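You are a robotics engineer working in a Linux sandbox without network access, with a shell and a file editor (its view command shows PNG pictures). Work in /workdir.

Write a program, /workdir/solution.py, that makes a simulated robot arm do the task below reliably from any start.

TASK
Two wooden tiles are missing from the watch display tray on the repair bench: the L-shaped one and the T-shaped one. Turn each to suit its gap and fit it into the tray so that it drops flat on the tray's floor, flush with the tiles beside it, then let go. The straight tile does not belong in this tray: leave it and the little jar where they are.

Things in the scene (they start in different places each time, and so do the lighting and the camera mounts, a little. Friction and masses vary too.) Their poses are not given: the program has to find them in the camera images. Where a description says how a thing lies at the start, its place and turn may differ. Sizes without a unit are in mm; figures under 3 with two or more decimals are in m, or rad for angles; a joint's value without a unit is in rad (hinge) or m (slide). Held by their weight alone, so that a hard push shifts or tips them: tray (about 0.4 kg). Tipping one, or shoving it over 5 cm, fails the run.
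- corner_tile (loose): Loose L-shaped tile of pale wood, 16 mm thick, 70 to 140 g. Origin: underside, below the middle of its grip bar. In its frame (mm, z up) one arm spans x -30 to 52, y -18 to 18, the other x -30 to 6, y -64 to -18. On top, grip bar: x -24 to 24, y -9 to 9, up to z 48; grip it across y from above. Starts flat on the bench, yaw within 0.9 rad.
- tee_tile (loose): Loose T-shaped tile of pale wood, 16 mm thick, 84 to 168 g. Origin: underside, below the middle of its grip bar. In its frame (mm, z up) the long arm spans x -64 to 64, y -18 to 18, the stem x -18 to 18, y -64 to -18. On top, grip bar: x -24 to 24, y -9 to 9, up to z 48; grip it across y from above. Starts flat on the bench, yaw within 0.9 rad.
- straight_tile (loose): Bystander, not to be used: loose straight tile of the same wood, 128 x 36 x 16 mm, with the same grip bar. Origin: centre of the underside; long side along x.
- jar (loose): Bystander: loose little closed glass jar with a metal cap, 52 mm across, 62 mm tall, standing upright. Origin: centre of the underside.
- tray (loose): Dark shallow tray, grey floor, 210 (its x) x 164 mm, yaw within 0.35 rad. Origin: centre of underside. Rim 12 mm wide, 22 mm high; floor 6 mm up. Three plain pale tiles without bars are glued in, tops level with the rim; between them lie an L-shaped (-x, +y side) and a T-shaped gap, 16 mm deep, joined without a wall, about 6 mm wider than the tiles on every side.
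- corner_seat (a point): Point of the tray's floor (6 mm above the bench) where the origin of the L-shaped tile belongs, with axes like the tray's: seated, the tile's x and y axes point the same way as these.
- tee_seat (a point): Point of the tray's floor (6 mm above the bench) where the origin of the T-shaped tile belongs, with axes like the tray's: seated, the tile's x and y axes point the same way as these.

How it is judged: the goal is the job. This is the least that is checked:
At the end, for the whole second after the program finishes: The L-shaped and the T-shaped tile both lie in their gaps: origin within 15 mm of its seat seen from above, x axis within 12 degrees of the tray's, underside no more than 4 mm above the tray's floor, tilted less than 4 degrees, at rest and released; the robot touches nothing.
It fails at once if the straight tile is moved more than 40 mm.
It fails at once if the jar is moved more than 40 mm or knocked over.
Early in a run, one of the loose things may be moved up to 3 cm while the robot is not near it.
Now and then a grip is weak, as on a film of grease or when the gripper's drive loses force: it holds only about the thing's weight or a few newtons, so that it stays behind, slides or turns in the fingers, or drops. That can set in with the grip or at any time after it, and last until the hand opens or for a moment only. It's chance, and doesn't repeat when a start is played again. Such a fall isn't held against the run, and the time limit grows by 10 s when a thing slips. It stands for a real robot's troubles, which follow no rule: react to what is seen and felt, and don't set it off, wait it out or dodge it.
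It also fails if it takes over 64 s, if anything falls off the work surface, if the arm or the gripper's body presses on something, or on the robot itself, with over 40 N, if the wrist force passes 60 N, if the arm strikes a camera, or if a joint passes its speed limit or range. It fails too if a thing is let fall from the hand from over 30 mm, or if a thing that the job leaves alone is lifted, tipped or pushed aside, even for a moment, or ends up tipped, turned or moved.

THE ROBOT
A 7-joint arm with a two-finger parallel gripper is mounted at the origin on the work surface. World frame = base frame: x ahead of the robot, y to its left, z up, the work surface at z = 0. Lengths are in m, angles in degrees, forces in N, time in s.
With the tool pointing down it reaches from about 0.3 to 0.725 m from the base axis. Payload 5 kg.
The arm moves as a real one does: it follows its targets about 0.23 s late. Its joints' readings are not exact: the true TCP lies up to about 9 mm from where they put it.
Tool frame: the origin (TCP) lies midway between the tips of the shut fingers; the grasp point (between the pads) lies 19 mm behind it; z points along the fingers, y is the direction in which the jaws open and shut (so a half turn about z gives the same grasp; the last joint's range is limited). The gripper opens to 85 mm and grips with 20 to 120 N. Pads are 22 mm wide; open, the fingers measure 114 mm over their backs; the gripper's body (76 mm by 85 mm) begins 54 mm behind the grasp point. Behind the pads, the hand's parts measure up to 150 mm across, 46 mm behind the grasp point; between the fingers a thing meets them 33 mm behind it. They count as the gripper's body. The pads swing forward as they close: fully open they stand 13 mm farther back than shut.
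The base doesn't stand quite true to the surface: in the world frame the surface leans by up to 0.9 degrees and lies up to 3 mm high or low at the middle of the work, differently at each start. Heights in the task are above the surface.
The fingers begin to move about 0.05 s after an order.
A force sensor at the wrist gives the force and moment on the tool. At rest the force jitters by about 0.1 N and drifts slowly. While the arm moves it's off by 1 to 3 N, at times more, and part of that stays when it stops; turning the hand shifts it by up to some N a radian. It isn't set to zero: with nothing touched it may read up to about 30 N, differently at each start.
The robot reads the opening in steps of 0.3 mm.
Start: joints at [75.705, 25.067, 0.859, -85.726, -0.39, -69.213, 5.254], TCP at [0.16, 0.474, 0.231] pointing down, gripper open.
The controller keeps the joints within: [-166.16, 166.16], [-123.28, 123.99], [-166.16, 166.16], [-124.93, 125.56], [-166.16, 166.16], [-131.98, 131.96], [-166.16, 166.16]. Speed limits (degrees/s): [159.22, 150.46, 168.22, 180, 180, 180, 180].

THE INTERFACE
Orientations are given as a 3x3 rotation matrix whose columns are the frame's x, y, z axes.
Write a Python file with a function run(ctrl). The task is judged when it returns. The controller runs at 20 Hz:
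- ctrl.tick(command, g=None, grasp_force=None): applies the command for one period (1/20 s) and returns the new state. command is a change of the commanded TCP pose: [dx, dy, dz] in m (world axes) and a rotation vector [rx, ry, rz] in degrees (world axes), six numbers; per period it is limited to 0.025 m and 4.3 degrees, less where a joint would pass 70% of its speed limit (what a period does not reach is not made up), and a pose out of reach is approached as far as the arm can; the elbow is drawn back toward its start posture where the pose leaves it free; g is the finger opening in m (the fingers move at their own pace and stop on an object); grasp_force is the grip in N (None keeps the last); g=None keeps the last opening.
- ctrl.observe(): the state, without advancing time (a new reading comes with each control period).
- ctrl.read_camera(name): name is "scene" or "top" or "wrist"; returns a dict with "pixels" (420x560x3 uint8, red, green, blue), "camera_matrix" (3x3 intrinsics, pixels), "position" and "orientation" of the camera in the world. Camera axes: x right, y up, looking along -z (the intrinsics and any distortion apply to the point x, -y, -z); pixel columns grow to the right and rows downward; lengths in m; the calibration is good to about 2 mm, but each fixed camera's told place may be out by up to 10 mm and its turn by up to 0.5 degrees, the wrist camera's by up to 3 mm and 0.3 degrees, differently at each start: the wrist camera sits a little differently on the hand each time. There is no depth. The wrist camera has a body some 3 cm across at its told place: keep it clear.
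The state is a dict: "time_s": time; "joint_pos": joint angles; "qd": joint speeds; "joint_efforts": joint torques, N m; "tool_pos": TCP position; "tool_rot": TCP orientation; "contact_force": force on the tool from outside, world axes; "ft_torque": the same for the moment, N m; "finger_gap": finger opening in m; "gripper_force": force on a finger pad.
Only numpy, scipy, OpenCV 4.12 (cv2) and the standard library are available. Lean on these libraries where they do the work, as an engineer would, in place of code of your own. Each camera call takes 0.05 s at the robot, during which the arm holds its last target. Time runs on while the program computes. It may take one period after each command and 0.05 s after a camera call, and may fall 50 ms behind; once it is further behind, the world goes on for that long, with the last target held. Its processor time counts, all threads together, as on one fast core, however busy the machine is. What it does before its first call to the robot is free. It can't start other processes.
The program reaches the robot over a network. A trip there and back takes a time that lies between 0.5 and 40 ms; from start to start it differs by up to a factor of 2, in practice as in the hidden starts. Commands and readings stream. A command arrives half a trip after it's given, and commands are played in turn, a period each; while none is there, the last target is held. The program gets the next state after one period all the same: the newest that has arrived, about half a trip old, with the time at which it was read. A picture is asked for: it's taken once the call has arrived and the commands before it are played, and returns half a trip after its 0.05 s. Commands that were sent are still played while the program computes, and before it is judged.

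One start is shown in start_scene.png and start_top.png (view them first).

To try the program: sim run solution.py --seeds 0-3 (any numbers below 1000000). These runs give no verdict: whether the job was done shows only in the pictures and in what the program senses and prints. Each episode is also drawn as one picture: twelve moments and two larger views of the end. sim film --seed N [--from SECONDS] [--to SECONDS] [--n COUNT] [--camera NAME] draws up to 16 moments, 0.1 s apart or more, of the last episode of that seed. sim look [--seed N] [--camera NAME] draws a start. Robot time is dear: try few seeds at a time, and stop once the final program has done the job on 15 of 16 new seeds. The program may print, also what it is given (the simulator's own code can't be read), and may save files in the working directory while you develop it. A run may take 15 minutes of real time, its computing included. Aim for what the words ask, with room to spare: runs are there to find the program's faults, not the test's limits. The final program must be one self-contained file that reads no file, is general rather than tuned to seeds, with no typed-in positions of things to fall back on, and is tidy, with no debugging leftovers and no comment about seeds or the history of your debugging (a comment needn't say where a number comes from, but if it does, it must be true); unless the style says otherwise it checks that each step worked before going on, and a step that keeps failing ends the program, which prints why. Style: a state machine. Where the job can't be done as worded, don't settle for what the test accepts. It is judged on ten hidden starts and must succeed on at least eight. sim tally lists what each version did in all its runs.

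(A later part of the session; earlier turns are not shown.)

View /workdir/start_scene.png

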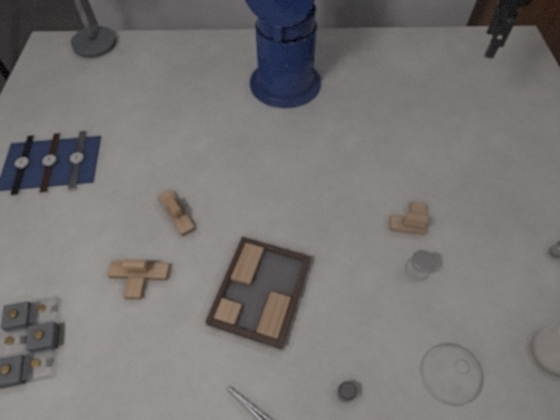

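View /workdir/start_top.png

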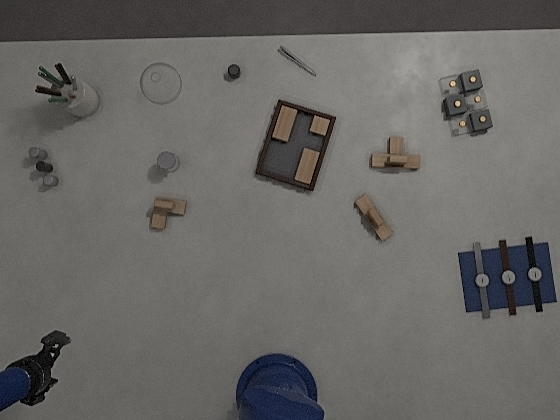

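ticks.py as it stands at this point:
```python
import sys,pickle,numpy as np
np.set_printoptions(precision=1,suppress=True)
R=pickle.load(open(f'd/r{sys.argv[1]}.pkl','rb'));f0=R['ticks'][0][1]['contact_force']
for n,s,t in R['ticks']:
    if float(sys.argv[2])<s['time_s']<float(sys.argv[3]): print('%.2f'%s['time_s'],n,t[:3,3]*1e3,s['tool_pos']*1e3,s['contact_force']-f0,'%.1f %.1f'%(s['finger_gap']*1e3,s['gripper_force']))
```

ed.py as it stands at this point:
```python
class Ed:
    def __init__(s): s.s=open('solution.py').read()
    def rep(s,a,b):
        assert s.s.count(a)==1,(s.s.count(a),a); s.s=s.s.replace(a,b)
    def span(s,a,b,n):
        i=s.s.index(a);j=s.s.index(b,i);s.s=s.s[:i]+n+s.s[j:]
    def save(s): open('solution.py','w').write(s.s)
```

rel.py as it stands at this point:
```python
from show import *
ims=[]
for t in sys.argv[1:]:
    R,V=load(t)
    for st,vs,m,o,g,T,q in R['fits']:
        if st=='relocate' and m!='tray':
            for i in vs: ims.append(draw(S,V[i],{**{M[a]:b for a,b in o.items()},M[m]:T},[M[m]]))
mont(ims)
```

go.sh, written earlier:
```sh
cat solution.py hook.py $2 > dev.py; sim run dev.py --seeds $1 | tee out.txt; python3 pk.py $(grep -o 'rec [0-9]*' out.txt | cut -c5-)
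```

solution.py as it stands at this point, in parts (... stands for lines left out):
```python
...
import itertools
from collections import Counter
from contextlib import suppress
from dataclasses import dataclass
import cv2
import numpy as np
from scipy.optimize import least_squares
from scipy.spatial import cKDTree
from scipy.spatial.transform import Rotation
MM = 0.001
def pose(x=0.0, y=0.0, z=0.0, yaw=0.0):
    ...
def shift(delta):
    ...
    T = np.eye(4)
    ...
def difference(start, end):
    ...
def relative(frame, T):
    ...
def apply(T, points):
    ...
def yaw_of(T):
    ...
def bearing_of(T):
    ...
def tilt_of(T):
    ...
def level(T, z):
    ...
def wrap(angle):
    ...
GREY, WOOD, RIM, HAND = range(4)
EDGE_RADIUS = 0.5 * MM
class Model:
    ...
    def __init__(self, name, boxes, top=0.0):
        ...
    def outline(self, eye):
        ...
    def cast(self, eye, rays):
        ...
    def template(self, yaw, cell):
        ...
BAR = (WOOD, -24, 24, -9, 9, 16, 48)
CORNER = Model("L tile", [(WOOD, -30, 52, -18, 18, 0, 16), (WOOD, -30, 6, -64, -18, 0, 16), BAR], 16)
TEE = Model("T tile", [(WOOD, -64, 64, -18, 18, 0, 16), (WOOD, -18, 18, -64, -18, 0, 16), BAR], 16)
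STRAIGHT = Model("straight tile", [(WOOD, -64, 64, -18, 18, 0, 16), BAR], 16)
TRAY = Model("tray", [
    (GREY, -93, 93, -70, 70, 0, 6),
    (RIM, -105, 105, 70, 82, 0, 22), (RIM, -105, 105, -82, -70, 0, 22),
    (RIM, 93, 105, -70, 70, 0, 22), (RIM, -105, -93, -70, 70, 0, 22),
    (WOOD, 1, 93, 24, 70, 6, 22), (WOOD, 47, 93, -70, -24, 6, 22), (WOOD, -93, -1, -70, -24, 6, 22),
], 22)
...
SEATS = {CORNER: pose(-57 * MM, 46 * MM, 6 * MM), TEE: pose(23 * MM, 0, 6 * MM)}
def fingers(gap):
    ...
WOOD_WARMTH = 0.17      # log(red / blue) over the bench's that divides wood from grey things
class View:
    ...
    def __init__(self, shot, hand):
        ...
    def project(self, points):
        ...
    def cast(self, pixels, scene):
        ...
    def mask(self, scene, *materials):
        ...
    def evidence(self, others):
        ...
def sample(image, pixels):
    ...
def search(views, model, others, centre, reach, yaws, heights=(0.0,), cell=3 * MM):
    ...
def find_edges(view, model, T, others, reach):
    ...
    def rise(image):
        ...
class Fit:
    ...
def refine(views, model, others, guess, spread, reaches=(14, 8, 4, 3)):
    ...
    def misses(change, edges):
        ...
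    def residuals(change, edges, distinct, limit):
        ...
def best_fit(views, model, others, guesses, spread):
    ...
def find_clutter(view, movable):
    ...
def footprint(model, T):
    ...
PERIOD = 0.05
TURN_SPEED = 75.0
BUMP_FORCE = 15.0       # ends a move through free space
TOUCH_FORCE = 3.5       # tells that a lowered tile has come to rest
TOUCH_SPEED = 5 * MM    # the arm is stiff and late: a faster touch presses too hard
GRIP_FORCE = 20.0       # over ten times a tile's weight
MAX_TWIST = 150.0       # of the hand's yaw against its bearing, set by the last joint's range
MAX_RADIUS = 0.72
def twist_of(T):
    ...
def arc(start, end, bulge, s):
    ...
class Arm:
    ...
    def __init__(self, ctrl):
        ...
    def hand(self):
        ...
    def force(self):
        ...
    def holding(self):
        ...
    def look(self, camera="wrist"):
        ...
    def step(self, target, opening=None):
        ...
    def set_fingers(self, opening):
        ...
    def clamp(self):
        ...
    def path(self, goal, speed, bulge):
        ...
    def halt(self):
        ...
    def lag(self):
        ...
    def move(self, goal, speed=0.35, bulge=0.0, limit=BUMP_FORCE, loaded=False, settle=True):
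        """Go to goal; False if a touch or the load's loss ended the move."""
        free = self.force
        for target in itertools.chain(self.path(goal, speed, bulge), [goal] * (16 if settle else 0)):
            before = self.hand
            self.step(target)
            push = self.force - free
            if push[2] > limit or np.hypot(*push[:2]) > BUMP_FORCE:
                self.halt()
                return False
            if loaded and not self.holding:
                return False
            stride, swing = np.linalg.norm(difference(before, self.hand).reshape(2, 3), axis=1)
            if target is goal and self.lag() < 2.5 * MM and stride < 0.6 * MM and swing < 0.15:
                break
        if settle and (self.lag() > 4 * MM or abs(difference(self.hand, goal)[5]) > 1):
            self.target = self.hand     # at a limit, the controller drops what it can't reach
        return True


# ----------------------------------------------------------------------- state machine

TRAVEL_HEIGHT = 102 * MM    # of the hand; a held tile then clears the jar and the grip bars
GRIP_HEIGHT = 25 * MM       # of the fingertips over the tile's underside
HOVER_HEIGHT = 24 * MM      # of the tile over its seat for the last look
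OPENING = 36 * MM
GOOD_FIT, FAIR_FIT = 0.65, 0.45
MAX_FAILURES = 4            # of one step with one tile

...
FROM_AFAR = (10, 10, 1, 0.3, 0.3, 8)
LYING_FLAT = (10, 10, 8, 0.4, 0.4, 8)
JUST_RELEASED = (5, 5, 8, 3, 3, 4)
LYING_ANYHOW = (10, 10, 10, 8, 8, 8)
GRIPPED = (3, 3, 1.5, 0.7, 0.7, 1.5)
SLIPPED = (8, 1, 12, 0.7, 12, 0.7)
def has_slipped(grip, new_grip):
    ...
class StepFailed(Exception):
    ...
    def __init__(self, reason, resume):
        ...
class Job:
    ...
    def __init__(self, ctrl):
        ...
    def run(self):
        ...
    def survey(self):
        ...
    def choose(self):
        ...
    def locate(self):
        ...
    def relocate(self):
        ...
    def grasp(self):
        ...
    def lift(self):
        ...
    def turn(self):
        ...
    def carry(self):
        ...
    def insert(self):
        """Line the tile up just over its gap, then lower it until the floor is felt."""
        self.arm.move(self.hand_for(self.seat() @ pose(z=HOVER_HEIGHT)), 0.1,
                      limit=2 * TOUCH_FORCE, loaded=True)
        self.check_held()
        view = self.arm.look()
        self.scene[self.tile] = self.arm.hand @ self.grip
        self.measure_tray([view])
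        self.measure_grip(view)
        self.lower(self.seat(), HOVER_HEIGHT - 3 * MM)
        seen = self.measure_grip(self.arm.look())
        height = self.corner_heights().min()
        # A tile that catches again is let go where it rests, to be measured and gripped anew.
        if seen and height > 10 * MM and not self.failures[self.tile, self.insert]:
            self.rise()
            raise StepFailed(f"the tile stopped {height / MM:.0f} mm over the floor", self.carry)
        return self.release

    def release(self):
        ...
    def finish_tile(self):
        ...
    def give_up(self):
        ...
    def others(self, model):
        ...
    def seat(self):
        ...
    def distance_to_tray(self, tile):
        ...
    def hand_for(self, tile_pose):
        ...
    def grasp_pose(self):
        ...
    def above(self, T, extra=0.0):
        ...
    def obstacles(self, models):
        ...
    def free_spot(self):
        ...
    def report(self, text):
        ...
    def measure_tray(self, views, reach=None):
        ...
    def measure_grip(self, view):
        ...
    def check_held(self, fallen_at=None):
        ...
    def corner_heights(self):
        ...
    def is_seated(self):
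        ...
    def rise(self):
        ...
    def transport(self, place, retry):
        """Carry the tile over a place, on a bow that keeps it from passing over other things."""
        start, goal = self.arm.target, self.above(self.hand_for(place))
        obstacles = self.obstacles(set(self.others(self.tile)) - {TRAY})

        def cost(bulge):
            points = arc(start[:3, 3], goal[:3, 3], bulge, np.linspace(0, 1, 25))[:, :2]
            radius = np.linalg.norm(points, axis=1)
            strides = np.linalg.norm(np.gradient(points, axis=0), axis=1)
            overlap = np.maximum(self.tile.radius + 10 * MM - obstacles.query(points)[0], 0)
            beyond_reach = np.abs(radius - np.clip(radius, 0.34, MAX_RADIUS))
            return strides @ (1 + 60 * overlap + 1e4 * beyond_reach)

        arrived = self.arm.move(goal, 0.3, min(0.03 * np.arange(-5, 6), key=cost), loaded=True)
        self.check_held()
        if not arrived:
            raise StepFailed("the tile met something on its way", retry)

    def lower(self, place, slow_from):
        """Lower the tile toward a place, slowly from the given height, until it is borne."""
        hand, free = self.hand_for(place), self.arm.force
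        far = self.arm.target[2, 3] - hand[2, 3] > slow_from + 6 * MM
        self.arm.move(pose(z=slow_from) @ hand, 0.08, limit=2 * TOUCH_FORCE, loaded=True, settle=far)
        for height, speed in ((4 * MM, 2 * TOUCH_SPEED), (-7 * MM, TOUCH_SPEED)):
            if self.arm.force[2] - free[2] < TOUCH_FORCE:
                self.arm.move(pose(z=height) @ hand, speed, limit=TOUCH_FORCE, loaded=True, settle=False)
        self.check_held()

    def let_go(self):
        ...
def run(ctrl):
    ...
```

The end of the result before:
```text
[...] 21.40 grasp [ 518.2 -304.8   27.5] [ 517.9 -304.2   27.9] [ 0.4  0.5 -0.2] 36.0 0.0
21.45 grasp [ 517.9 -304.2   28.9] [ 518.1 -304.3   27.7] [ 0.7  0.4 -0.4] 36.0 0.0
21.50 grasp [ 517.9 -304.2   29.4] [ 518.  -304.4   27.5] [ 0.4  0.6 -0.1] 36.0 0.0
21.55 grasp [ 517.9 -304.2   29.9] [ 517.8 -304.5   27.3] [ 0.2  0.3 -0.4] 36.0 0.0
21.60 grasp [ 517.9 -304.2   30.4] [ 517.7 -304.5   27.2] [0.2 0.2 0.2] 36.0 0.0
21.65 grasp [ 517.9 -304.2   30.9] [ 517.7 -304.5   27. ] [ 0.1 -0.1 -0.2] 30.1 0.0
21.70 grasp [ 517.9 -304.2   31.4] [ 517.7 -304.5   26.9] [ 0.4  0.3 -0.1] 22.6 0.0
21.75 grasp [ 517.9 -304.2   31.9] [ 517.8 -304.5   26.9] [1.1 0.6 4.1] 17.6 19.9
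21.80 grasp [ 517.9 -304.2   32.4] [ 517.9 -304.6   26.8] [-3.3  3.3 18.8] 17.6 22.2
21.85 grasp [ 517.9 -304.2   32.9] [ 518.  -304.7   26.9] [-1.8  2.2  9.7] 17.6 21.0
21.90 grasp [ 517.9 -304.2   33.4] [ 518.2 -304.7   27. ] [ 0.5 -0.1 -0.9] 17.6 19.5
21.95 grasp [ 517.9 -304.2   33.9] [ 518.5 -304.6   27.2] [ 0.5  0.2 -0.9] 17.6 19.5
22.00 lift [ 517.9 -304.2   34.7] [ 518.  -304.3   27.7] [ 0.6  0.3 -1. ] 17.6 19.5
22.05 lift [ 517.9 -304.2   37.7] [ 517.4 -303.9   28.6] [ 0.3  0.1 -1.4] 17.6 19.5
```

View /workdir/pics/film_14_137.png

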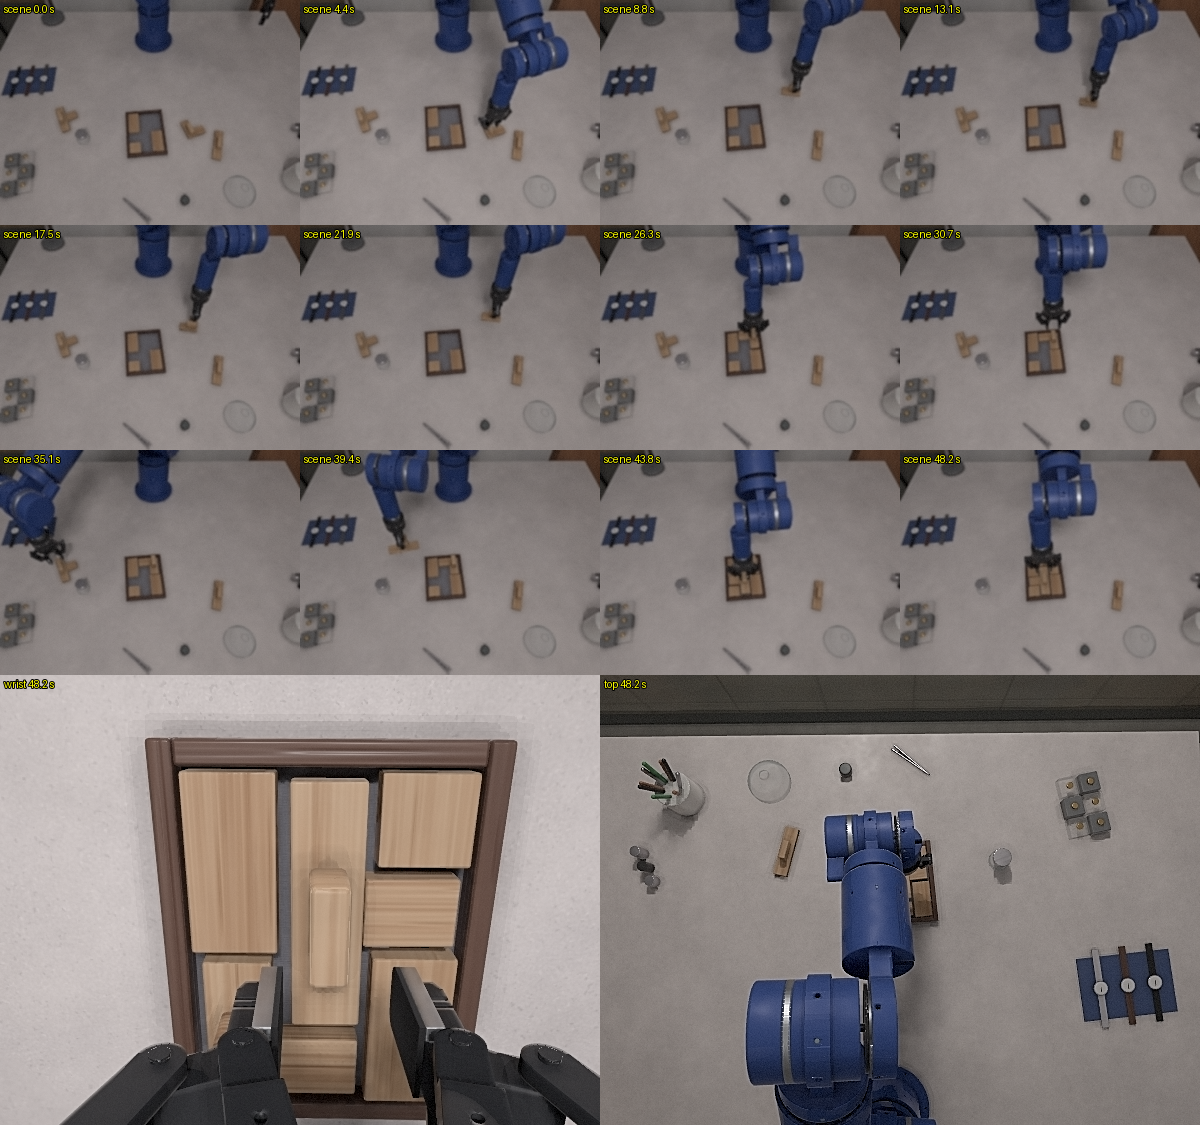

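```bash
cd /workdir; python3 ticks.py 4151 9.2 10.2 | awk 'NR%2==0'; python3 - <<'E'
from ed import *
e=Ed()
e.rep('(16 if settle else 0)','(36 if settle else 0)')
e.rep('''

# ----------------------------------------------------------------------- state machine''','''
    def touch_down(self, goal, free):
        """Creep down the vertical through goal, and a little past it, until the load is borne."""
        while self.holding and self.force[2] - free[2] < TOUCH_FORCE:
            height = self.hand[2, 3] - goal[2, 3]
            if height < -6 * MM or self.target[2, 3] < goal[2, 3] - 15 * MM:
                break
            stride = PERIOD * TOUCH_SPEED * (2 if height > 6 * MM else 1)
            self.step(pose(*(0.06 * (goal[:2, 3] - self.hand[:2, 3])), -stride) @ self.target)
        self.halt()


# ----------------------------------------------------------------------- state machine''')
e.span('        for height, speed in ((4 * MM','        self.check_held()','        self.arm.touch_down(hand, free)\n')
e.save()
E
sh go.sh 135; (echo "CASE=3"; cat inj.py) > i.py; sh go.sh 126 i.py; sh go.sh 110; sh go.sh 122
```

```text
9.27 carry [670.6   4.9  96. ] [658.5  19.5 103.4] [ 0.9  0.1 -1.1] 17.6 23.2
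9.37 carry [671.2   4.4  96. ] [665.8   9.5 103.3] [ 0.8 -0.2 -1.5] 17.6 23.2
9.47 carry [671.2   4.4  96. ] [669.7   4.9 102.6] [ 0.1  0.1 -1. ] 17.6 23.2
9.57 carry [671.2   4.4  96. ] [671.2   3.9 102.2] [ 0.2 -0.3 -1.5] 17.6 23.2
9.67 carry [671.2   4.4  96. ] [671.6   4.8 100.8] [ 0.3  0.3 -1.5] 17.6 23.2
9.77 carry [671.2   4.4  96. ] [672.2   5.7  99.3] [ 0.2  0.5 -1.3] 17.6 23.2
9.87 carry [671.2   4.4  96. ] [672.9   5.7  98.2] [ 0.   0.8 -1.4] 17.6 23.2
9.97 carry [671.2   4.4  96. ] [672.5   5.2  96.4] [ 0.7  0.2 -1.2] 17.6 23.2
10.07 carry [671.2   4.4  96. ] [669.9   4.8  93.2] [-0.3  0.1 -2.3] 17.6 23.2
10.17 carry [671.2   4.4  96. ] [668.5   4.7  92.4] [ 0.   0.2 -2. ] 17.6 23.2
seed 135: ran (30.74 s, 1.21 s of it while the program computed)
  peaks (forces smoothed over 0.04 s; joint_speed as a share of its limit): {'wrist_N': 17.18, 'joint_speed': 0.56}
  printed:
     15.8 s  T tile seated, 0.2 mm and 0.0 degrees from the middle of its gap
     29.4 s  L tile seated, 0.3 mm and 0.5 degrees from the middle of its gap
     29.4 s  both tiles are seated
    rec 4151
seed 135 drawn, picture: /workdir/pics/film_15_135.png
1 run
4151: locate 2.6s 2N, grasp 2.5s 1N, lift 1.1s 3N, carry 3.6s 3N, insert 3.5s 14N, release 1.3s 18N, locate 2.1s 2N, grasp 2.4s 2N, lift 1.1s 2N, carry 2.5s 3N, insert 3.6s 8N, release 1.3s 8N, minq 0.71 q7 139.0
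seed 126: ran (41.86 s, 2.47 s of it while the program computed)
  peaks (forces smoothed over 0.04 s; joint_speed as a share of its limit): {'wrist_N': 13.61, 'joint_speed': 0.5}
  printed:
     12.5 s  release failed: the tile does not look seated
     14.6 s  T tile seated, 5.8 mm and 0.1 degrees from the middle of its gap
     27.5 s  release failed: the tile does not look seated
     40.5 s  L tile seated, 0.6 mm and 0.0 degrees from the middle of its gap
     40.5 s  both tiles are seated
    rec 7154
seed 126 drawn, picture: /workdir/pics/film_16_126.png
1 run
7154: locate 2.7s 2N, grasp 2.4s 1N, lift 1.1s 3N, carry 1.8s 4N, inject 2.5s 9N, release 1.2s 10N, relocate 2.0s 2N, locate 2.3s 2N, grasp 2.4s 18N, lift 1.1s 2N, carry 2.0s 3N, inject 2.8s 2N, release 1.2s 2N, relocate 2.0s 2N, grasp 2.9s 6N, lift 1.0s 2N, carry 0.8s 2N, insert 3.6s 3N, release 1.4s 5N, minq 0.59 q7 90.0
seed 110: ran (33.41 s, 1.38 s of it while the program computed)
  peaks (forces smoothed over 0.04 s; joint_speed as a share of its limit): {'wrist_N': 6.1, 'joint_speed': 0.32}
  printed:
     18.8 s  L tile seated, 0.9 mm and 0.5 degrees from the middle of its gap
     32.0 s  T tile seated, 0.2 mm and 0.3 degrees from the middle of its gap
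     32.0 s  both tiles are seated
    rec 7508
seed 110 drawn, picture: /workdir/pics/film_17_110.png
1 run
7508: locate 4.3s 3N, grasp 3.3s 2N, lift 1.1s 3N, carry 3.5s 2N, insert 4.2s 6N, release 1.3s 2N, locate 2.1s 2N, grasp 2.5s 5N, lift 1.1s 2N, carry 1.8s 2N, insert 3.5s 6N, release 1.3s 4N, minq 0.69 q7 146.0
seed 122: ran (30.97 s, 1.13 s of it while the program computed)
  peaks (forces smoothed over 0.04 s; joint_speed as a share of its limit): {'wrist_N': 10.84, 'joint_speed': 0.53}
  printed:
     14.7 s  T tile seated, 0.2 mm and 0.4 degrees from the middle of its gap
     29.6 s  L tile seated, 0.3 mm and 0.3 degrees from the middle of its gap
     29.6 s  both tiles are seated
    rec 4370
seed 122 drawn, picture: /workdir/pics/film_18_122.png
1 run
4370: locate 3.7s 2N, grasp 2.4s 2N, lift 1.1s 3N, carry 1.4s 3N, insert 3.7s 7N, release 1.4s 5N, locate 2.9s 3N, grasp 2.4s 7N, lift 1.1s 2N, carry 2.4s 2N, insert 4.0s 4N, release 1.4s 2N, minq 0.72 q7 132.0
```

```bash
cd /workdir; python3 rel.py 7154; python3 - <<'E'
import pickle,glob
for f in glob.glob('d/r*.pkl'):
    T=pickle.load(open(f,'rb'))['ticks']
    d=[(round((s['tool_pos'][2]-t[2,3])*1e3,1),n) for i,(n,s,t) in enumerate(T) if i>12 and n in('carry','turn','locate') and max(abs(T[j][2][2,3]-t[2,3]) for j in range(i-10,i))<.004]
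    print(f,min(d))
E
```

View /workdir/m.png

```text
d/r5442.pkl (np.float64(-3.4), 'carry')
d/r4370.pkl (np.float64(-3.4), 'locate')
d/r2351.pkl (np.float64(-1.6), 'carry')
d/rA.pkl (np.float64(-1.8), 'locate')
d/r0262.pkl (np.float64(-1.6), 'locate')
d/r7108.pkl (np.float64(-2.0), 'carry')
d/r8259.pkl (np.float64(-1.2), 'locate')
d/r4151.pkl (np.float64(-3.7), 'carry')
d/r7154.pkl (np.float64(-0.7), 'carry')
d/r0657.pkl (np.float64(-1.8), 'locate')
d/r0339.pkl (np.float64(-2.2), 'locate')
d/r6137.pkl (np.float64(-1.4), 'locate')
d/r7508.pkl (np.float64(-1.1), 'locate')
```

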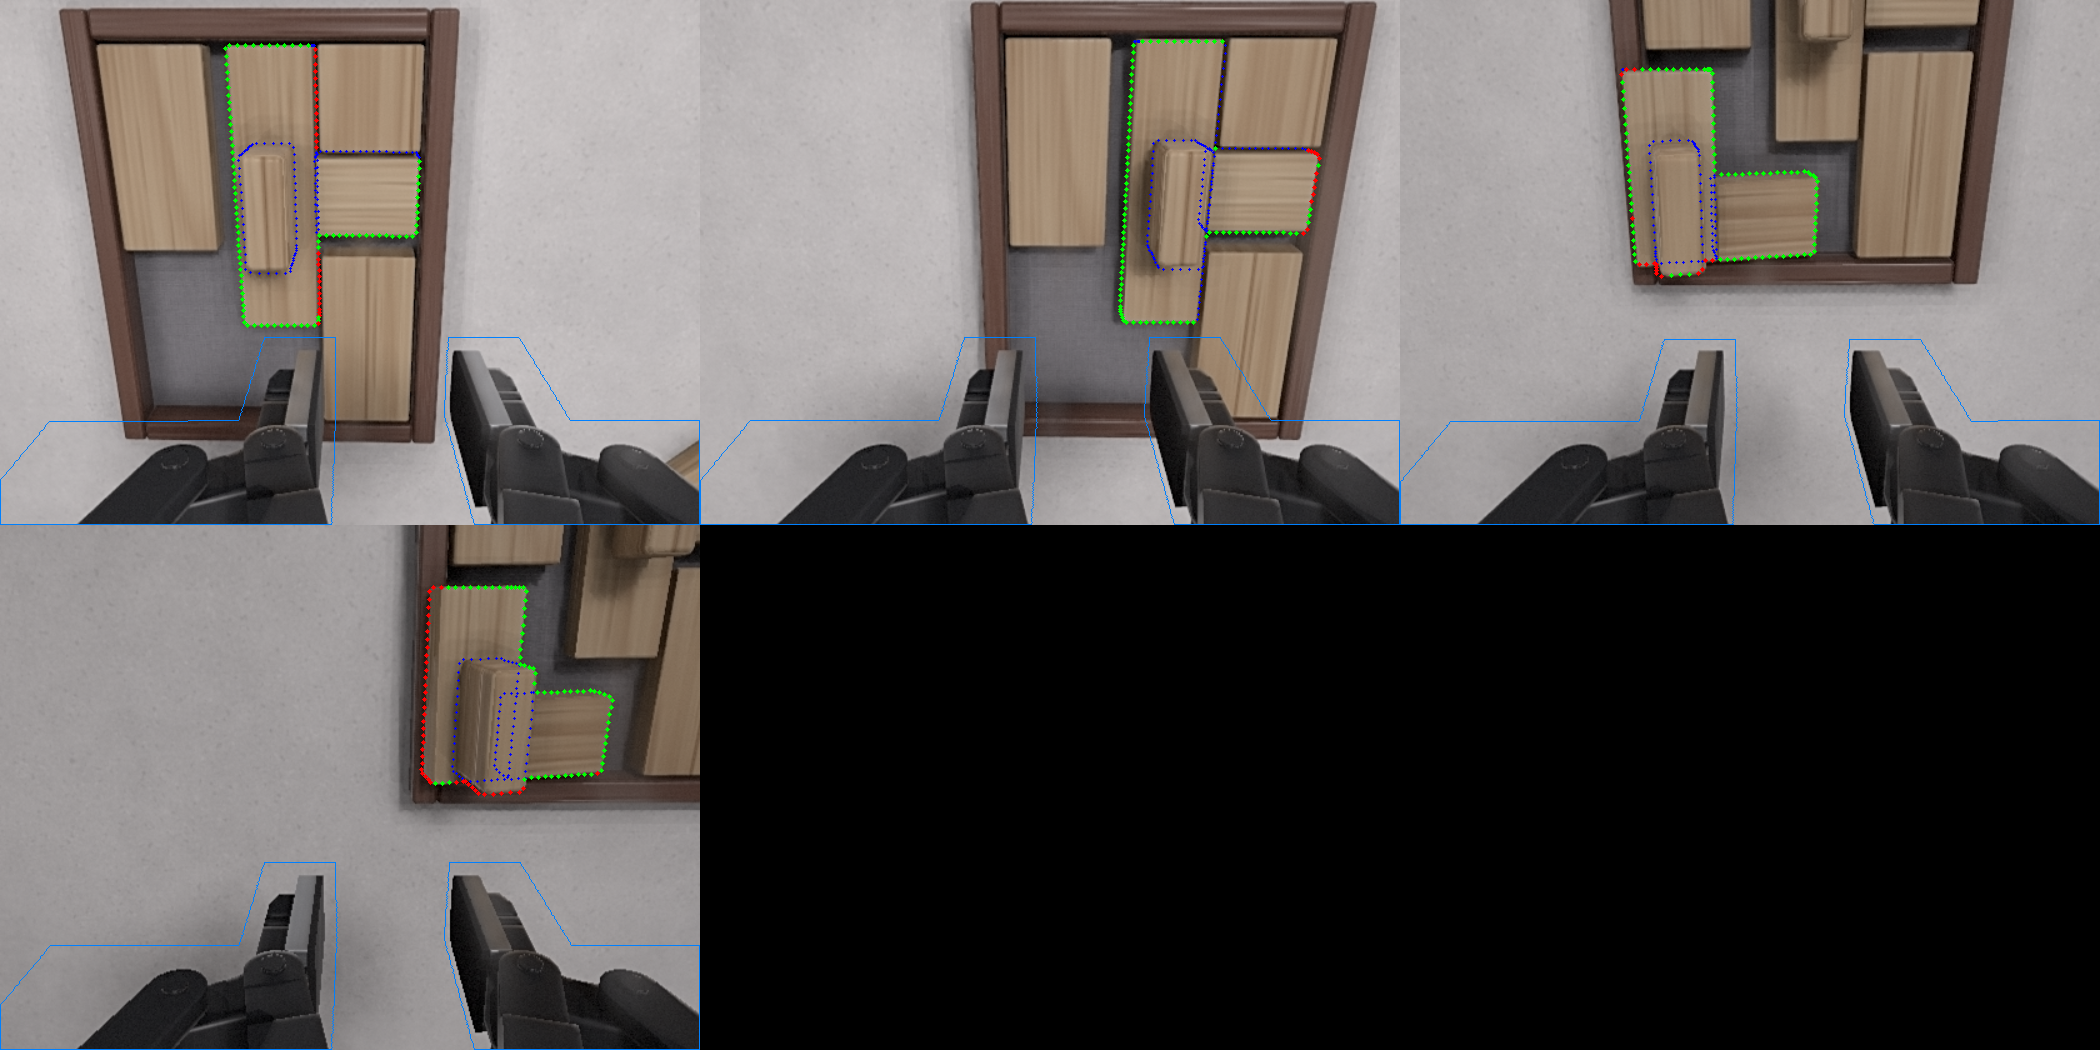

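```bash
cd /workdir; sed -i 's/^TRAVEL_HEIGHT = 102/TRAVEL_HEIGHT = 105/' solution.py; awk 'length>104{print FILENAME": "FNR}' solution.py; sed -n '/^def find_edges/,/^@dataclass/p;/^PERIOD/,$p' solution.py
```

```text
solution.py: 583
solution.py: 740
def find_edges(view, model, T, others, reach):
    """Look for the model's visible edges within reach pixels of where the pose puts them.

    Returns for each edge point its place on the model, its normal in the picture, the pixel
    at which it was found, and how distinct it is there, from 0 to 1.
    """
    points, directions = model.outline(apply(np.linalg.inv(T), view.eye))
    pixels = view.project(apply(T, points))
    normals = (view.project(apply(T, points + MM * directions)) - pixels)[:, ::-1] * [1, -1]
    normals /= np.linalg.norm(normals, axis=1, keepdims=True) + 1e-9
    probes = pixels + np.array([-2.0, 0.0, 2.0])[:, None, None] * normals
    depth, material, owner = (
        found.reshape(3, -1) for found in view.cast(probes.reshape(-1, 2), {model: T, **others}))
    visible = depth[1] > np.linalg.norm(apply(T, points) - view.eye, axis=1) - MM
    own = (owner == 0) & (material != GREY)
    inward = own[2] * 1 - own[0]
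    beyond = np.where(own[0], material[2], material[0])

    size = np.array(view.light.shape[::-1])
    keep = (visible & (inward != 0) & (beyond != HAND) &
            np.all((pixels > reach + 2) & (pixels < size - reach - 3), axis=1))
    points, pixels, normals, inward, beyond = (
        values[keep] for values in (points, pixels, normals, inward, beyond))
    if not keep.any():
        return points, normals, pixels, np.zeros(0)

    steps = np.arange(-reach - 3, reach + 3.1, 0.5)
    lines = pixels[:, None] + steps[:, None] * normals[:, None]

    def rise(image):
        ahead, behind = (np.clip(sample(image, lines + side * normals[:, None]), -0.1, 0.45)
                         for side in (1, -1))
        return np.maximum(inward[:, None] * (ahead - behind), 1e-4)

    # Warmth, a ratio, shows wood against grey even in shadow, but blur shifts its step to the
    # darker side. Redness, a difference, also shows it against dark wood, and in the true place.
    redness = rise(view.redness)
    slope = redness + 0.6 * rise(view.warmth) * (beyond[:, None] == GREY)
    peak = (slope * (1 - 0.4 * np.abs(steps) / reach) * (np.abs(steps) <= reach)).argmax(1)
    distinct = np.clip((slope[np.arange(len(peak)), peak] - 0.02) / 0.03, 0, 1)
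    offset = steps[peak]
    for _ in range(2):
        weight = redness ** 2 * np.exp(-0.5 * ((steps - offset[:, None]) / 1.5) ** 2)
        offset = weight @ steps / weight.sum(1)
    found = pixels + offset[:, None] * normals
    keep = (beyond != WOOD) | (distinct > 0.7)      # wood before wood need not show an edge
    return points[keep], normals[keep], found[keep], distinct[keep]


@dataclass
PERIOD = 0.05
TURN_SPEED = 75.0
BUMP_FORCE = 15.0       # ends a move through free space
TOUCH_FORCE = 3.5       # tells that a lowered tile has come to rest
TOUCH_SPEED = 5 * MM    # the arm is stiff and late: a faster touch presses too hard
GRIP_FORCE = 20.0       # over ten times a tile's weight
MAX_TWIST = 150.0       # of the hand's yaw against its bearing, set by the last joint's range
MAX_RADIUS = 0.72


def twist_of(T):
    return wrap(yaw_of(T) - bearing_of(T))


def arc(start, end, bulge, s):
    """Points at the shares s of the way from start to end, bowed sideways by bulge."""
    side = np.cross([0, 0, 1], end - start)
    side /= np.linalg.norm(side) + 1e-9
    return start + np.outer(s, end - start) + np.outer(4 * s * (1 - s), bulge * side)


class Arm:
    """Moves the hand, whose frame is the tool's turned upright: the same x axis, z up."""

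    def __init__(self, ctrl):
        self.ctrl = ctrl
        self.state = ctrl.observe()
        self.target = self.hand

    @property
    def hand(self):
        T = pose(*self.state["tool_pos"])
        T[:3, :3] = self.state["tool_rot"] @ np.diag([1, -1, -1])
        return T

    @property
    def force(self):
        return np.array(self.state["contact_force"])

    @property
    def holding(self):
        """Whether the fingers stand as far apart as a grip bar is wide."""
        return 13 * MM < self.state["finger_gap"] < 23 * MM

    def look(self, camera="wrist"):
        shot = self.ctrl.read_camera(camera)
        self.state = self.ctrl.observe()
        return View(shot, {fingers(self.state["finger_gap"]): self.hand})

    def step(self, target, opening=None):
        self.state = self.ctrl.tick(difference(self.target, target), opening, GRIP_FORCE)
        self.target = target

    def set_fingers(self, opening):
        """Order an opening and wait until the fingers stand still."""
        for tick in range(25):
            gap = self.state["finger_gap"]
            self.step(self.target, opening)
            if tick >= 4 and abs(self.state["finger_gap"] - gap) < 0.2 * MM:
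                break

    def clamp(self):
        """Close while easing upward, as the pads swing forward and would press the tile down."""
        self.step(pose(z=MM) @ self.hand)
        for tick in range(10):
            self.step(pose(z=0.5 * MM) @ self.target, 0.0 if tick >= 2 else None)

    def path(self, goal, speed, bulge):
        """Smooth targets up to goal, turning the way round that the last joint allows."""
        start = self.target
        turn = bearing_of(goal) + twist_of(goal) - bearing_of(start) - twist_of(start)
        lean = difference(start, pose(yaw=-turn) @ goal)[3:]
        length = np.hypot(np.linalg.norm(goal[:3, 3] - start[:3, 3]), 4 * bulge)
        duration = max(length / speed, (abs(turn) + np.linalg.norm(lean)) / TURN_SPEED)
        ramp = np.hanning(3 + int(min(30 * speed, 2 + 40 * duration)))
        pace = np.convolve(np.ones(int(duration / PERIOD) + 1), ramp[1:-1])
        shares = np.cumsum(pace) / pace.sum()
        for s, position in zip(shares, arc(start[:3, 3], goal[:3, 3], bulge, shares)):
            T = pose(yaw=s * turn) @ shift(np.r_[0, 0, 0, s * lean]) @ start
            T[:3, 3] = position
            yield T

    def halt(self):
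        """Draw the target, which runs ahead of the arm, back to just above the hand."""
        here = pose(z=MM) @ self.hand
        for target in self.path(here, 0.3, 0.0) if self.lag() > 20 * MM else [here]:
            self.step(target)

    def lag(self):
        return np.linalg.norm(self.target[:3, 3] - self.hand[:3, 3])

    def move(self, goal, speed=0.35, bulge=0.0, limit=BUMP_FORCE, loaded=False, settle=True):
        """Go to goal; False if a touch or the load's loss ended the move."""
        free = self.force
        for target in itertools.chain(self.path(goal, speed, bulge), [goal] * (36 if settle else 0)):
            before = self.hand
            self.step(target)
            push = self.force - free
            if push[2] > limit or np.hypot(*push[:2]) > BUMP_FORCE:
                self.halt()
                return False
            if loaded and not self.holding:
                return False
            stride, swing = np.linalg.norm(difference(before, self.hand).reshape(2, 3), axis=1)
            if target is goal and self.lag() < 2.5 * MM and stride < 0.6 * MM and swing < 0.15:
                break
        if settle and (self.lag() > 4 * MM or abs(difference(self.hand, goal)[5]) > 1):
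            self.target = self.hand     # at a limit, the controller drops what it can't reach
        return True

    def touch_down(self, goal, free):
        """Creep down the vertical through goal, and a little past it, until the load is borne."""
        while self.holding and self.force[2] - free[2] < TOUCH_FORCE:
            height = self.hand[2, 3] - goal[2, 3]
            if height < -6 * MM or self.target[2, 3] < goal[2, 3] - 15 * MM:
                break
            stride = PERIOD * TOUCH_SPEED * (2 if height > 6 * MM else 1)
            self.step(pose(*(0.06 * (goal[:2, 3] - self.hand[:2, 3])), -stride) @ self.target)
        self.halt()


# ----------------------------------------------------------------------- state machine

TRAVEL_HEIGHT = 105 * MM    # of the hand; a held tile then clears the jar and the grip bars
GRIP_HEIGHT = 25 * MM       # of the fingertips over the tile's underside
HOVER_HEIGHT = 24 * MM      # of the tile over its seat for the last look
OPENING = 36 * MM
GOOD_FIT, FAIR_FIT = 0.65, 0.45
MAX_FAILURES = 4            # of one step with one tile

# Doubts of a guessed pose, in mm along and degrees about its own axes.
FROM_AFAR = (10, 10, 1, 0.3, 0.3, 8)
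LYING_FLAT = (10, 10, 8, 0.4, 0.4, 8)
JUST_RELEASED = (5, 5, 8, 3, 3, 4)
LYING_ANYHOW = (10, 10, 10, 8, 8, 8)
GRIPPED = (3, 3, 1.5, 0.7, 0.7, 1.5)
SLIPPED = (8, 1, 12, 0.7, 12, 0.7)


def has_slipped(grip, new_grip):
    """Whether a tile has slid or turned between the pads by more than the vision errs."""
    change = difference(grip, new_grip)
    return np.linalg.norm(change[:3]) > 7 * MM or abs(change[4]) > 6


class StepFailed(Exception):
    """A state's check failed; resume is the state that deals with it."""

    def __init__(self, reason, resume):
        super().__init__(reason)
        self.resume = resume


class Job:
    """Each state is a method that returns the next state, or None when the job is done."""

    def __init__(self, ctrl):
        self.arm = Arm(ctrl)
        self.home = self.arm.hand
        self.scene = {}
        self.clutter = None
        self.bench = 0.0        # its height as the wrist camera last saw it
        self.todo = list(SEATS)
        self.tile = None
        self.grip = None        # the held tile's pose in the hand's frame
        self.failures = Counter()

    def run(self):
        state = self.survey
        while state:
            try:
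                state = state()
            except StepFailed as failure:
                self.report(f"{state.__name__} failed: {failure}")
                self.failures[self.tile, state] += 1
                exhausted = self.failures[self.tile, state] >= MAX_FAILURES
                state = self.give_up if exhausted else failure.resume

    # States

    def survey(self):
        """Find the tray and the tiles with the top camera, the arm out of its way."""
        if self.scene:
            self.rise()
            self.arm.move(self.home)
        views = [self.arm.look("top")]
        for model in (TRAY, TEE, STRAIGHT, CORNER):
            if model in SEATS and model not in self.todo:
                continue
            yaws = np.arange(-35, 36, 5) if model is TRAY else np.arange(-180, 180, 10)
            others = self.others(model)
            [(score, guess)] = search(views, model, others, (0.5, 0), (0.27, 0.52), yaws, cell=5 * MM)
            if score < 0.25:
                raise StepFailed(f"the {model.name} is not to be seen", self.survey)
            self.scene[model] = refine(views, model, others, guess, FROM_AFAR, (4, 3)).pose
        self.clutter = find_clutter(views[0], self.others(STRAIGHT))
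        return self.choose

    def choose(self):
        """Take the tile nearer to the tray first: it may lie in the other's way."""
        if not self.todo:
            self.report("both tiles are seated")
            return None
        self.tile = min(self.todo, key=self.distance_to_tray)
        return self.locate

    def locate(self):
        """Measure the tile from above, expecting it flat on the bench."""
        self.arm.step(self.arm.target, OPENING)
        self.rise()
        if not self.arm.move(self.above(self.grasp_pose())):
            raise StepFailed("the hand met something on its way", self.locate)
        views, others = [self.arm.look()], self.others(self.tile)
        [(score, guess)] = search(views, self.tile, others, self.scene[self.tile][:2, 3], 70 * MM,
                                  np.arange(-180, 180, 8), [self.bench])
        fit = refine(views, self.tile, others, guess, LYING_FLAT)
        if score < 0.55 or fit.quality < GOOD_FIT or abs(fit.pose[2, 3] - self.bench) > 14 * MM:
            return self.relocate
        self.scene[self.tile], self.bench = fit.pose, fit.pose[2, 3]
        return self.grasp

    def relocate(self):
        """Measure from two sides a tile that may lie askew, on the tray or in it."""
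        self.arm.step(self.arm.target, OPENING)
        self.rise()
        last, views = self.scene[self.tile], []
        for side in (-1, 1):
            self.arm.move(self.above(self.grasp_pose() @ pose(-30 * MM, side * 45 * MM), 30 * MM))
            views.append(self.arm.look())
        if self.distance_to_tray(self.tile) < TRAY.radius + self.tile.radius:
            self.measure_tray(views, 40 * MM)
        others = self.others(self.tile)
        matches = search(views, self.tile, others, last[:2, 3], 90 * MM,
                         yaw_of(last) + np.arange(-84, 85, 7), self.bench + MM * np.array([4, 14, 26]))
        guesses = [T @ shift([0, 0, 0, *lean, 0]) for _, T in matches
                   for lean in ((0, 0), (14, 0), (-14, 0), (0, 14), (0, -14))]
        fit = best_fit(views, self.tile, others, guesses, LYING_ANYHOW)
        if fit.quality < FAIR_FIT:
            raise StepFailed(f"the {self.tile.name} is not to be seen with its bar up", self.survey)
        self.scene[self.tile] = fit.pose
        return self.finish_tile if self.is_seated() else self.grasp

    def grasp(self):
        """Line up over the bar, look once more, go down and close the fingers."""
        self.arm.move(self.grasp_pose() @ pose(z=50 * MM))
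        fit = refine([self.arm.look()], self.tile, self.others(self.tile), self.scene[self.tile], GRIPPED)
        if fit.quality < FAIR_FIT:
            raise StepFailed("the tile is not where it was seen", self.relocate)
        self.scene[self.tile] = fit.pose
        if not self.arm.move(self.grasp_pose(), 0.08, limit=2 * TOUCH_FORCE):
            raise StepFailed("the fingers met something", self.relocate)
        self.grip = relative(self.arm.hand, fit.pose)
        self.arm.clamp()
        if not self.arm.holding:
            self.arm.set_fingers(OPENING)
            raise StepFailed("the fingers did not close on the bar", self.relocate)
        return self.lift

    def lift(self):
        """Raise the tile and check that it came along and sits in the fingers as gripped."""
        picked, grip = self.scene[self.tile], self.grip
        self.arm.move(level(self.arm.target, self.bench + TRAVEL_HEIGHT), 0.12, loaded=True)
        self.check_held(picked)
        seen = self.measure_grip(self.arm.look())
        slack = self.arm.state["gripper_force"] < GRIP_FORCE / 2
        if slack or not seen or has_slipped(grip, self.grip):
            self.lower(picked, (10 if seen else 30) * MM)
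            self.let_go()
            raise StepFailed("the tile is not held firmly", self.locate)
        return self.carry if abs(twist_of(self.hand_for(self.seat()))) < MAX_TWIST else self.turn

    def turn(self):
        """Set a tile that was gripped back to front down, turned so that the wrist can fit it."""
        spot = self.free_spot()
        twist = np.clip(twist_of(self.scene[self.tile]), 30 - MAX_TWIST, MAX_TWIST - 30)
        spot = spot @ pose(yaw=bearing_of(spot) + twist)
        self.transport(spot, self.turn)
        self.measure_grip(self.arm.look())
        self.lower(spot, 10 * MM)
        self.let_go()
        return self.locate

    def carry(self):
        """Bring the tile over its gap and measure the tray beneath it."""
        self.transport(self.seat(), self.carry)
        self.scene[self.tile] = self.arm.hand @ self.grip
        view = self.arm.look()
        if not self.measure_tray([view], 60 * MM):
            raise StepFailed("the tray is not to be seen", self.carry)
        self.measure_grip(view)
        return self.insert

    def insert(self):
        """Line the tile up just over its gap, then lower it until the floor is felt."""
        self.arm.move(self.hand_for(self.seat() @ pose(z=HOVER_HEIGHT)), 0.1,
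                      limit=2 * TOUCH_FORCE, loaded=True)
        self.check_held()
        view = self.arm.look()
        self.scene[self.tile] = self.arm.hand @ self.grip
        self.measure_tray([view])
        self.measure_grip(view)
        self.lower(self.seat(), HOVER_HEIGHT - 3 * MM)
        seen = self.measure_grip(self.arm.look())
        height = self.corner_heights().min()
        # A tile that catches again is let go where it rests, to be measured and gripped anew.
        if seen and height > 10 * MM and not self.failures[self.tile, self.insert]:
            self.rise()
            raise StepFailed(f"the tile stopped {height / MM:.0f} mm over the floor", self.carry)
        return self.release

    def release(self):
        """Let go, withdraw and check that the tile lies in its gap."""
        self.let_go()
        views = [self.arm.look()]
        self.measure_tray(views)
        fit = refine(views, self.tile, self.others(self.tile), self.scene[self.tile],
                     JUST_RELEASED, (8, 4, 3))
        self.scene[self.tile] = fit.pose
        if fit.quality < FAIR_FIT or not self.is_seated():
            raise StepFailed("the tile does not look seated", self.relocate)
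        return self.finish_tile

    def finish_tile(self):
        offset = relative(self.seat(), self.scene[self.tile])
        self.report(f"{self.tile.name} seated, {np.hypot(*offset[:2, 3]) / MM:.1f} mm and "
                    f"{abs(yaw_of(offset)):.1f} degrees from the middle of its gap")
        self.todo.remove(self.tile)
        return self.choose

    def give_up(self):
        """Leave a held tile on the bench and the hand clear of everything."""
        self.report("giving up: this step keeps failing")
        self.rise()
        if self.arm.holding:
            spot = self.free_spot() @ pose(yaw=yaw_of(self.arm.hand @ self.grip))
            with suppress(StepFailed):
                self.transport(spot, None)
                self.lower(spot, 30 * MM)
                self.let_go()

    # Places

    def others(self, model):
        return {other: T for other, T in self.scene.items() if other is not model}

    def seat(self):
        return self.scene[TRAY] @ SEATS[self.tile]

    def distance_to_tray(self, tile):
        return np.hypot(*relative(self.scene[TRAY], self.scene[tile])[:2, 3])

    def hand_for(self, tile_pose):
        return tile_pose @ np.linalg.inv(self.grip)

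    def grasp_pose(self):
        """The hand on the bar: facing as the tile does, or back to front if the wrist can't."""
        T = self.scene[self.tile] @ pose(z=GRIP_HEIGHT)
        # Favouring the way the hand faces now keeps a borderline choice from flipping.
        favour = 4 * np.cos(np.radians(yaw_of(T) - yaw_of(self.arm.target)))
        return T if abs(twist_of(T)) < MAX_TWIST + favour else T @ pose(yaw=180)

    def above(self, T, extra=0.0):
        """The level pose at travel height over T, drawn in to within the arm's reach."""
        T = level(T, self.bench + TRAVEL_HEIGHT + extra)
        T[:2, 3] *= min(1, MAX_RADIUS / np.hypot(*T[:2, 3]))
        return T

    def obstacles(self, models):
        return cKDTree(np.vstack([self.clutter] + [footprint(m, self.scene[m]) for m in models]))

    def free_spot(self):
        """The nearest place on the bench with ample room all round."""
        radius, bearing = np.mgrid[0.36:0.66:0.02, -0.9:0.9:0.03].reshape(2, -1)
        spots = np.c_[radius * np.cos(bearing), radius * np.sin(bearing)]
        room = self.obstacles(self.others(self.tile)).query(spots)[0]
        way = np.linalg.norm(spots - self.arm.hand[:2, 3], axis=1)
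        return pose(*spots[np.argmin(way + 20 * np.maximum(self.tile.radius + 55 * MM - room, 0))],
                    self.bench)

    # Measurements and checks

    def report(self, text):
        print(f"{self.arm.state['time_s']:5.1f} s  {text}")

    def measure_tray(self, views, reach=None):
        """Update the tray's pose, first searching within reach if one is given."""
        guess, others = self.scene[TRAY], self.others(TRAY)
        if reach:
            [(_, guess)] = search(views, TRAY, others, guess[:2, 3], reach,
                                  yaw_of(guess) + np.arange(-15, 16, 3), [self.bench])
        fit = refine(views, TRAY, others, level(guess, self.bench), LYING_FLAT)
        if fit.quality >= FAIR_FIT:
            self.scene[TRAY], self.bench = fit.pose, fit.pose[2, 3]
        return fit.quality >= FAIR_FIT

    def measure_grip(self, view):
        """Update how the tile sits in the fingers; False if that can't be made out."""
        hand, others = self.arm.hand, self.others(self.tile)
        fit = refine([view], self.tile, others, hand @ self.grip, GRIPPED)
        guesses = [hand @ shift([0, 0, -slide * MM, 0, pitch, 0]) @ self.grip
                   for slide, pitch in ((0, 0), (14, 0), (6, -15), (6, 15))]
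        slipped = best_fit([view], self.tile, others, guesses, SLIPPED)
        if has_slipped(self.grip, relative(hand, slipped.pose)) and slipped.quality > fit.quality + 0.08:
            fit = slipped
        if fit.quality >= FAIR_FIT:
            self.grip = relative(hand, fit.pose)
        self.scene[self.tile] = hand @ self.grip
        return fit.quality >= FAIR_FIT

    def check_held(self, fallen_at=None):
        if not self.arm.holding:
            below = level(self.arm.hand @ self.grip, self.bench)
            self.scene[self.tile] = below if fallen_at is None else fallen_at
            raise StepFailed("the tile slipped out of the fingers", self.relocate)

    def corner_heights(self):
        """Heights of the tile's lower corners over the tray's floor."""
        corners = self.tile.corners[self.tile.corners[..., 2] == 0]
        return apply(relative(self.seat(), self.scene[self.tile]), corners)[:, 2]

    def is_seated(self):
        """A tile that has not dropped into its gap has a corner on a ledge 16 mm high."""
        offset = relative(self.seat(), self.scene[self.tile])
        return (np.hypot(*offset[:2, 3]) < 11 * MM and abs(yaw_of(offset)) < 10 and
                self.corner_heights().max() < 9 * MM)

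    # Motions

    def rise(self):
        """Go straight up to travel height."""
        climb = self.bench + TRAVEL_HEIGHT - self.arm.target[2, 3]
        if climb > 10 * MM:
            self.arm.move(pose(z=climb) @ self.arm.target, 0.15)

    def transport(self, place, retry):
        """Carry the tile over a place, on a bow that keeps it from passing over other things."""
        start, goal = self.arm.target, self.above(self.hand_for(place))
        obstacles = self.obstacles(set(self.others(self.tile)) - {TRAY})

        def cost(bulge):
            points = arc(start[:3, 3], goal[:3, 3], bulge, np.linspace(0, 1, 25))[:, :2]
            radius = np.linalg.norm(points, axis=1)
            strides = np.linalg.norm(np.gradient(points, axis=0), axis=1)
            overlap = np.maximum(self.tile.radius + 10 * MM - obstacles.query(points)[0], 0)
            beyond_reach = np.abs(radius - np.clip(radius, 0.34, MAX_RADIUS))
            return strides @ (1 + 60 * overlap + 1e4 * beyond_reach)

        arrived = self.arm.move(goal, 0.3, min(0.03 * np.arange(-5, 6), key=cost), loaded=True)
        self.check_held()
        if not arrived:
            raise StepFailed("the tile met something on its way", retry)

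    def lower(self, place, slow_from):
        """Lower the tile toward a place, slowly from the given height, until it is borne."""
        hand, free = self.hand_for(place), self.arm.force
        far = self.arm.target[2, 3] - hand[2, 3] > slow_from + 6 * MM
        self.arm.move(pose(z=slow_from) @ hand, 0.08, limit=2 * TOUCH_FORCE, loaded=True, settle=far)
        self.arm.touch_down(hand, free)
        self.check_held()

    def let_go(self):
        self.scene[self.tile] = self.arm.hand @ self.grip
        self.arm.set_fingers(OPENING)
        self.rise()


def run(ctrl):
    cv2.setNumThreads(1)
    Job(ctrl).run()
```

```bash
cd /workdir; python3 - <<'E'
from ed import *
e=Ed()
e.rep('self.bench) > 14 * MM','self.bench) > 20 * MM')
e.rep('''        fit = refine([self.arm.look()], self.tile,''','''        views = [self.arm.look()]
        fit = refine(views, self.tile,''')
e.rep('''        if has_slipped(self.grip, relative(hand, slipped.pose)) and slipped.quality > fit.quality + 0.08:''','''        clearly_better = slipped.quality > fit.quality + 0.08
        if clearly_better and has_slipped(self.grip, relative(hand, slipped.pose)):''')
e.save()
E
cat > i.py <<'E'

_mg=Job.measure_grip;N=[0]
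def mg(self,v):
    r=_mg(self,v);N[0]+=1
    if N[0]==1: self.arm.state=dict(self.arm.state,gripper_force=3)
    return r
Job.measure_grip=mg
E
sh go.sh 131 i.py; sim run solution.py --seeds 2000-2007 | tee f1.txt
```

```text
seed 131: ran (41.04 s, 1.42 s of it while the program computed)
  peaks (forces smoothed over 0.04 s; joint_speed as a share of its limit): {'wrist_N': 11.7, 'joint_speed': 0.46}
  printed:
     11.7 s  lift failed: the tile is not held firmly
     25.1 s  L tile seated, 0.8 mm and 0.1 degrees from the middle of its gap
     39.7 s  T tile seated, 0.8 mm and 0.1 degrees from the middle of its gap
     39.7 s  both tiles are seated
    rec 9488
seed 131 drawn, picture: /workdir/pics/film_19_131.png
1 run
9488: locate 3.4s 2N, grasp 2.4s 12N, lift 5.2s 8N, locate 0.2s 1N, grasp 2.4s 13N, lift 1.1s 9N, carry 3.0s 2N, insert 4.5s 7N, release 1.3s 11N, locate 2.4s 2N, grasp 2.5s 2N, lift 1.2s 2N, carry 2.8s 3N, insert 3.7s 3N, release 1.3s 2N, minq 0.71 q7 148.0
seed 2000: ran (28.57 s, 1.39 s of it while the program computed)
  peaks (forces smoothed over 0.04 s; joint_speed as a share of its limit): {'wrist_N': 8.71, 'joint_speed': 0.22}
  printed:
     14.1 s  L tile seated, 0.4 mm and 0.0 degrees from the middle of its gap
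     27.3 s  T tile seated, 0.3 mm and 0.0 degrees from the middle of its gap
     27.3 s  both tiles are seated
seed 2001: ran (30.05 s, 1.23 s of it while the program computed)
  peaks (forces smoothed over 0.04 s; joint_speed as a share of its limit): {'wrist_N': 11.32, 'joint_speed': 0.5}
  printed:
     14.8 s  L tile seated, 1.1 mm and 0.3 degrees from the middle of its gap
     28.8 s  T tile seated, 1.5 mm and 0.6 degrees from the middle of its gap
     28.8 s  both tiles are seated
seed 2002: ran (45.31 s, 1.48 s of it while the program computed)
  peaks (forces smoothed over 0.04 s; joint_speed as a share of its limit): {'wrist_N': 20.52, 'joint_speed': 0.38}
  printed:
     16.0 s  L tile seated, 0.1 mm and 0.3 degrees from the middle of its gap
     44.0 s  T tile seated, 0.7 mm and 0.1 degrees from the middle of its gap
     44.0 s  both tiles are seated
seed 2003: ran (59.5 s, 1.71 s of it while the program computed)
  peaks (forces smoothed over 0.04 s; joint_speed as a share of its limit): {'wrist_N': 13.53, 'joint_speed': 0.45}
  printed:
     28.5 s  T tile seated, 1.1 mm and 0.3 degrees from the middle of its gap
     58.2 s  L tile seated, 1.0 mm and 0.1 degrees from the middle of its gap
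     58.2 s  both tiles are seated
seed 2004: ran (44.95 s, 1.42 s of it while the program computed)
  peaks (forces smoothed over 0.04 s; joint_speed as a share of its limit): {'wrist_N': 24.19, 'joint_speed': 0.47}
  printed:
     30.3 s  L tile seated, 0.7 mm and 0.3 degrees from the middle of its gap
     43.6 s  T tile seated, 0.8 mm and 0.1 degrees from the middle of its gap
     43.6 s  both tiles are seated
seed 2005: ran (30.96 s, 1.28 s of it while the program computed)
  peaks (forces smoothed over 0.04 s; joint_speed as a share of its limit): {'wrist_N': 11.66, 'joint_speed': 0.46}
  printed:
     14.6 s  T tile seated, 1.4 mm and 0.1 degrees from the middle of its gap
     29.7 s  L tile seated, 0.7 mm and 0.3 degrees from the middle of its gap
     29.7 s  both tiles are seated
seed 2006: ran (33.04 s, 1.22 s of it while the program computed)
  peaks (forces smoothed over 0.04 s; joint_speed as a share of its limit): {'wrist_N': 9.42, 'joint_speed': 0.34}
  printed:
     17.4 s  T tile seated, 0.5 mm and 0.2 degrees from the middle of its gap
     31.7 s  L tile seated, 0.6 mm and 0.1 degrees from the middle of its gap
     31.7 s  both tiles are seated
seed 2007: ran (32.18 s, 1.15 s of it while the program computed)
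  peaks (forces smoothed over 0.04 s; joint_speed as a share of its limit): {'wrist_N': 14.75, 'joint_speed': 0.49}
  printed:
     14.3 s  L tile seated, 0.3 mm and 0.1 degrees from the middle of its gap
     30.9 s  T tile seated, 0.4 mm and 0.2 degrees from the middle of its gap
     30.9 s  both tiles are seated
seed 2000 drawn, picture: /workdir/pics/film_27_2000.png
seed 2001 drawn, picture: /workdir/pics/film_27_2001.png
seed 2002 drawn, picture: /workdir/pics/film_27_2002.png
seed 2003 drawn, picture: /workdir/pics/film_27_2003.png
seed 2004 drawn, picture: /workdir/pics/film_27_2004.png
seed 2005 drawn, picture: /workdir/pics/film_27_2005.png
seed 2006 drawn, picture: /workdir/pics/film_27_2006.png
seed 2007 drawn, picture: /workdir/pics/film_27_2007.png
8 run
```

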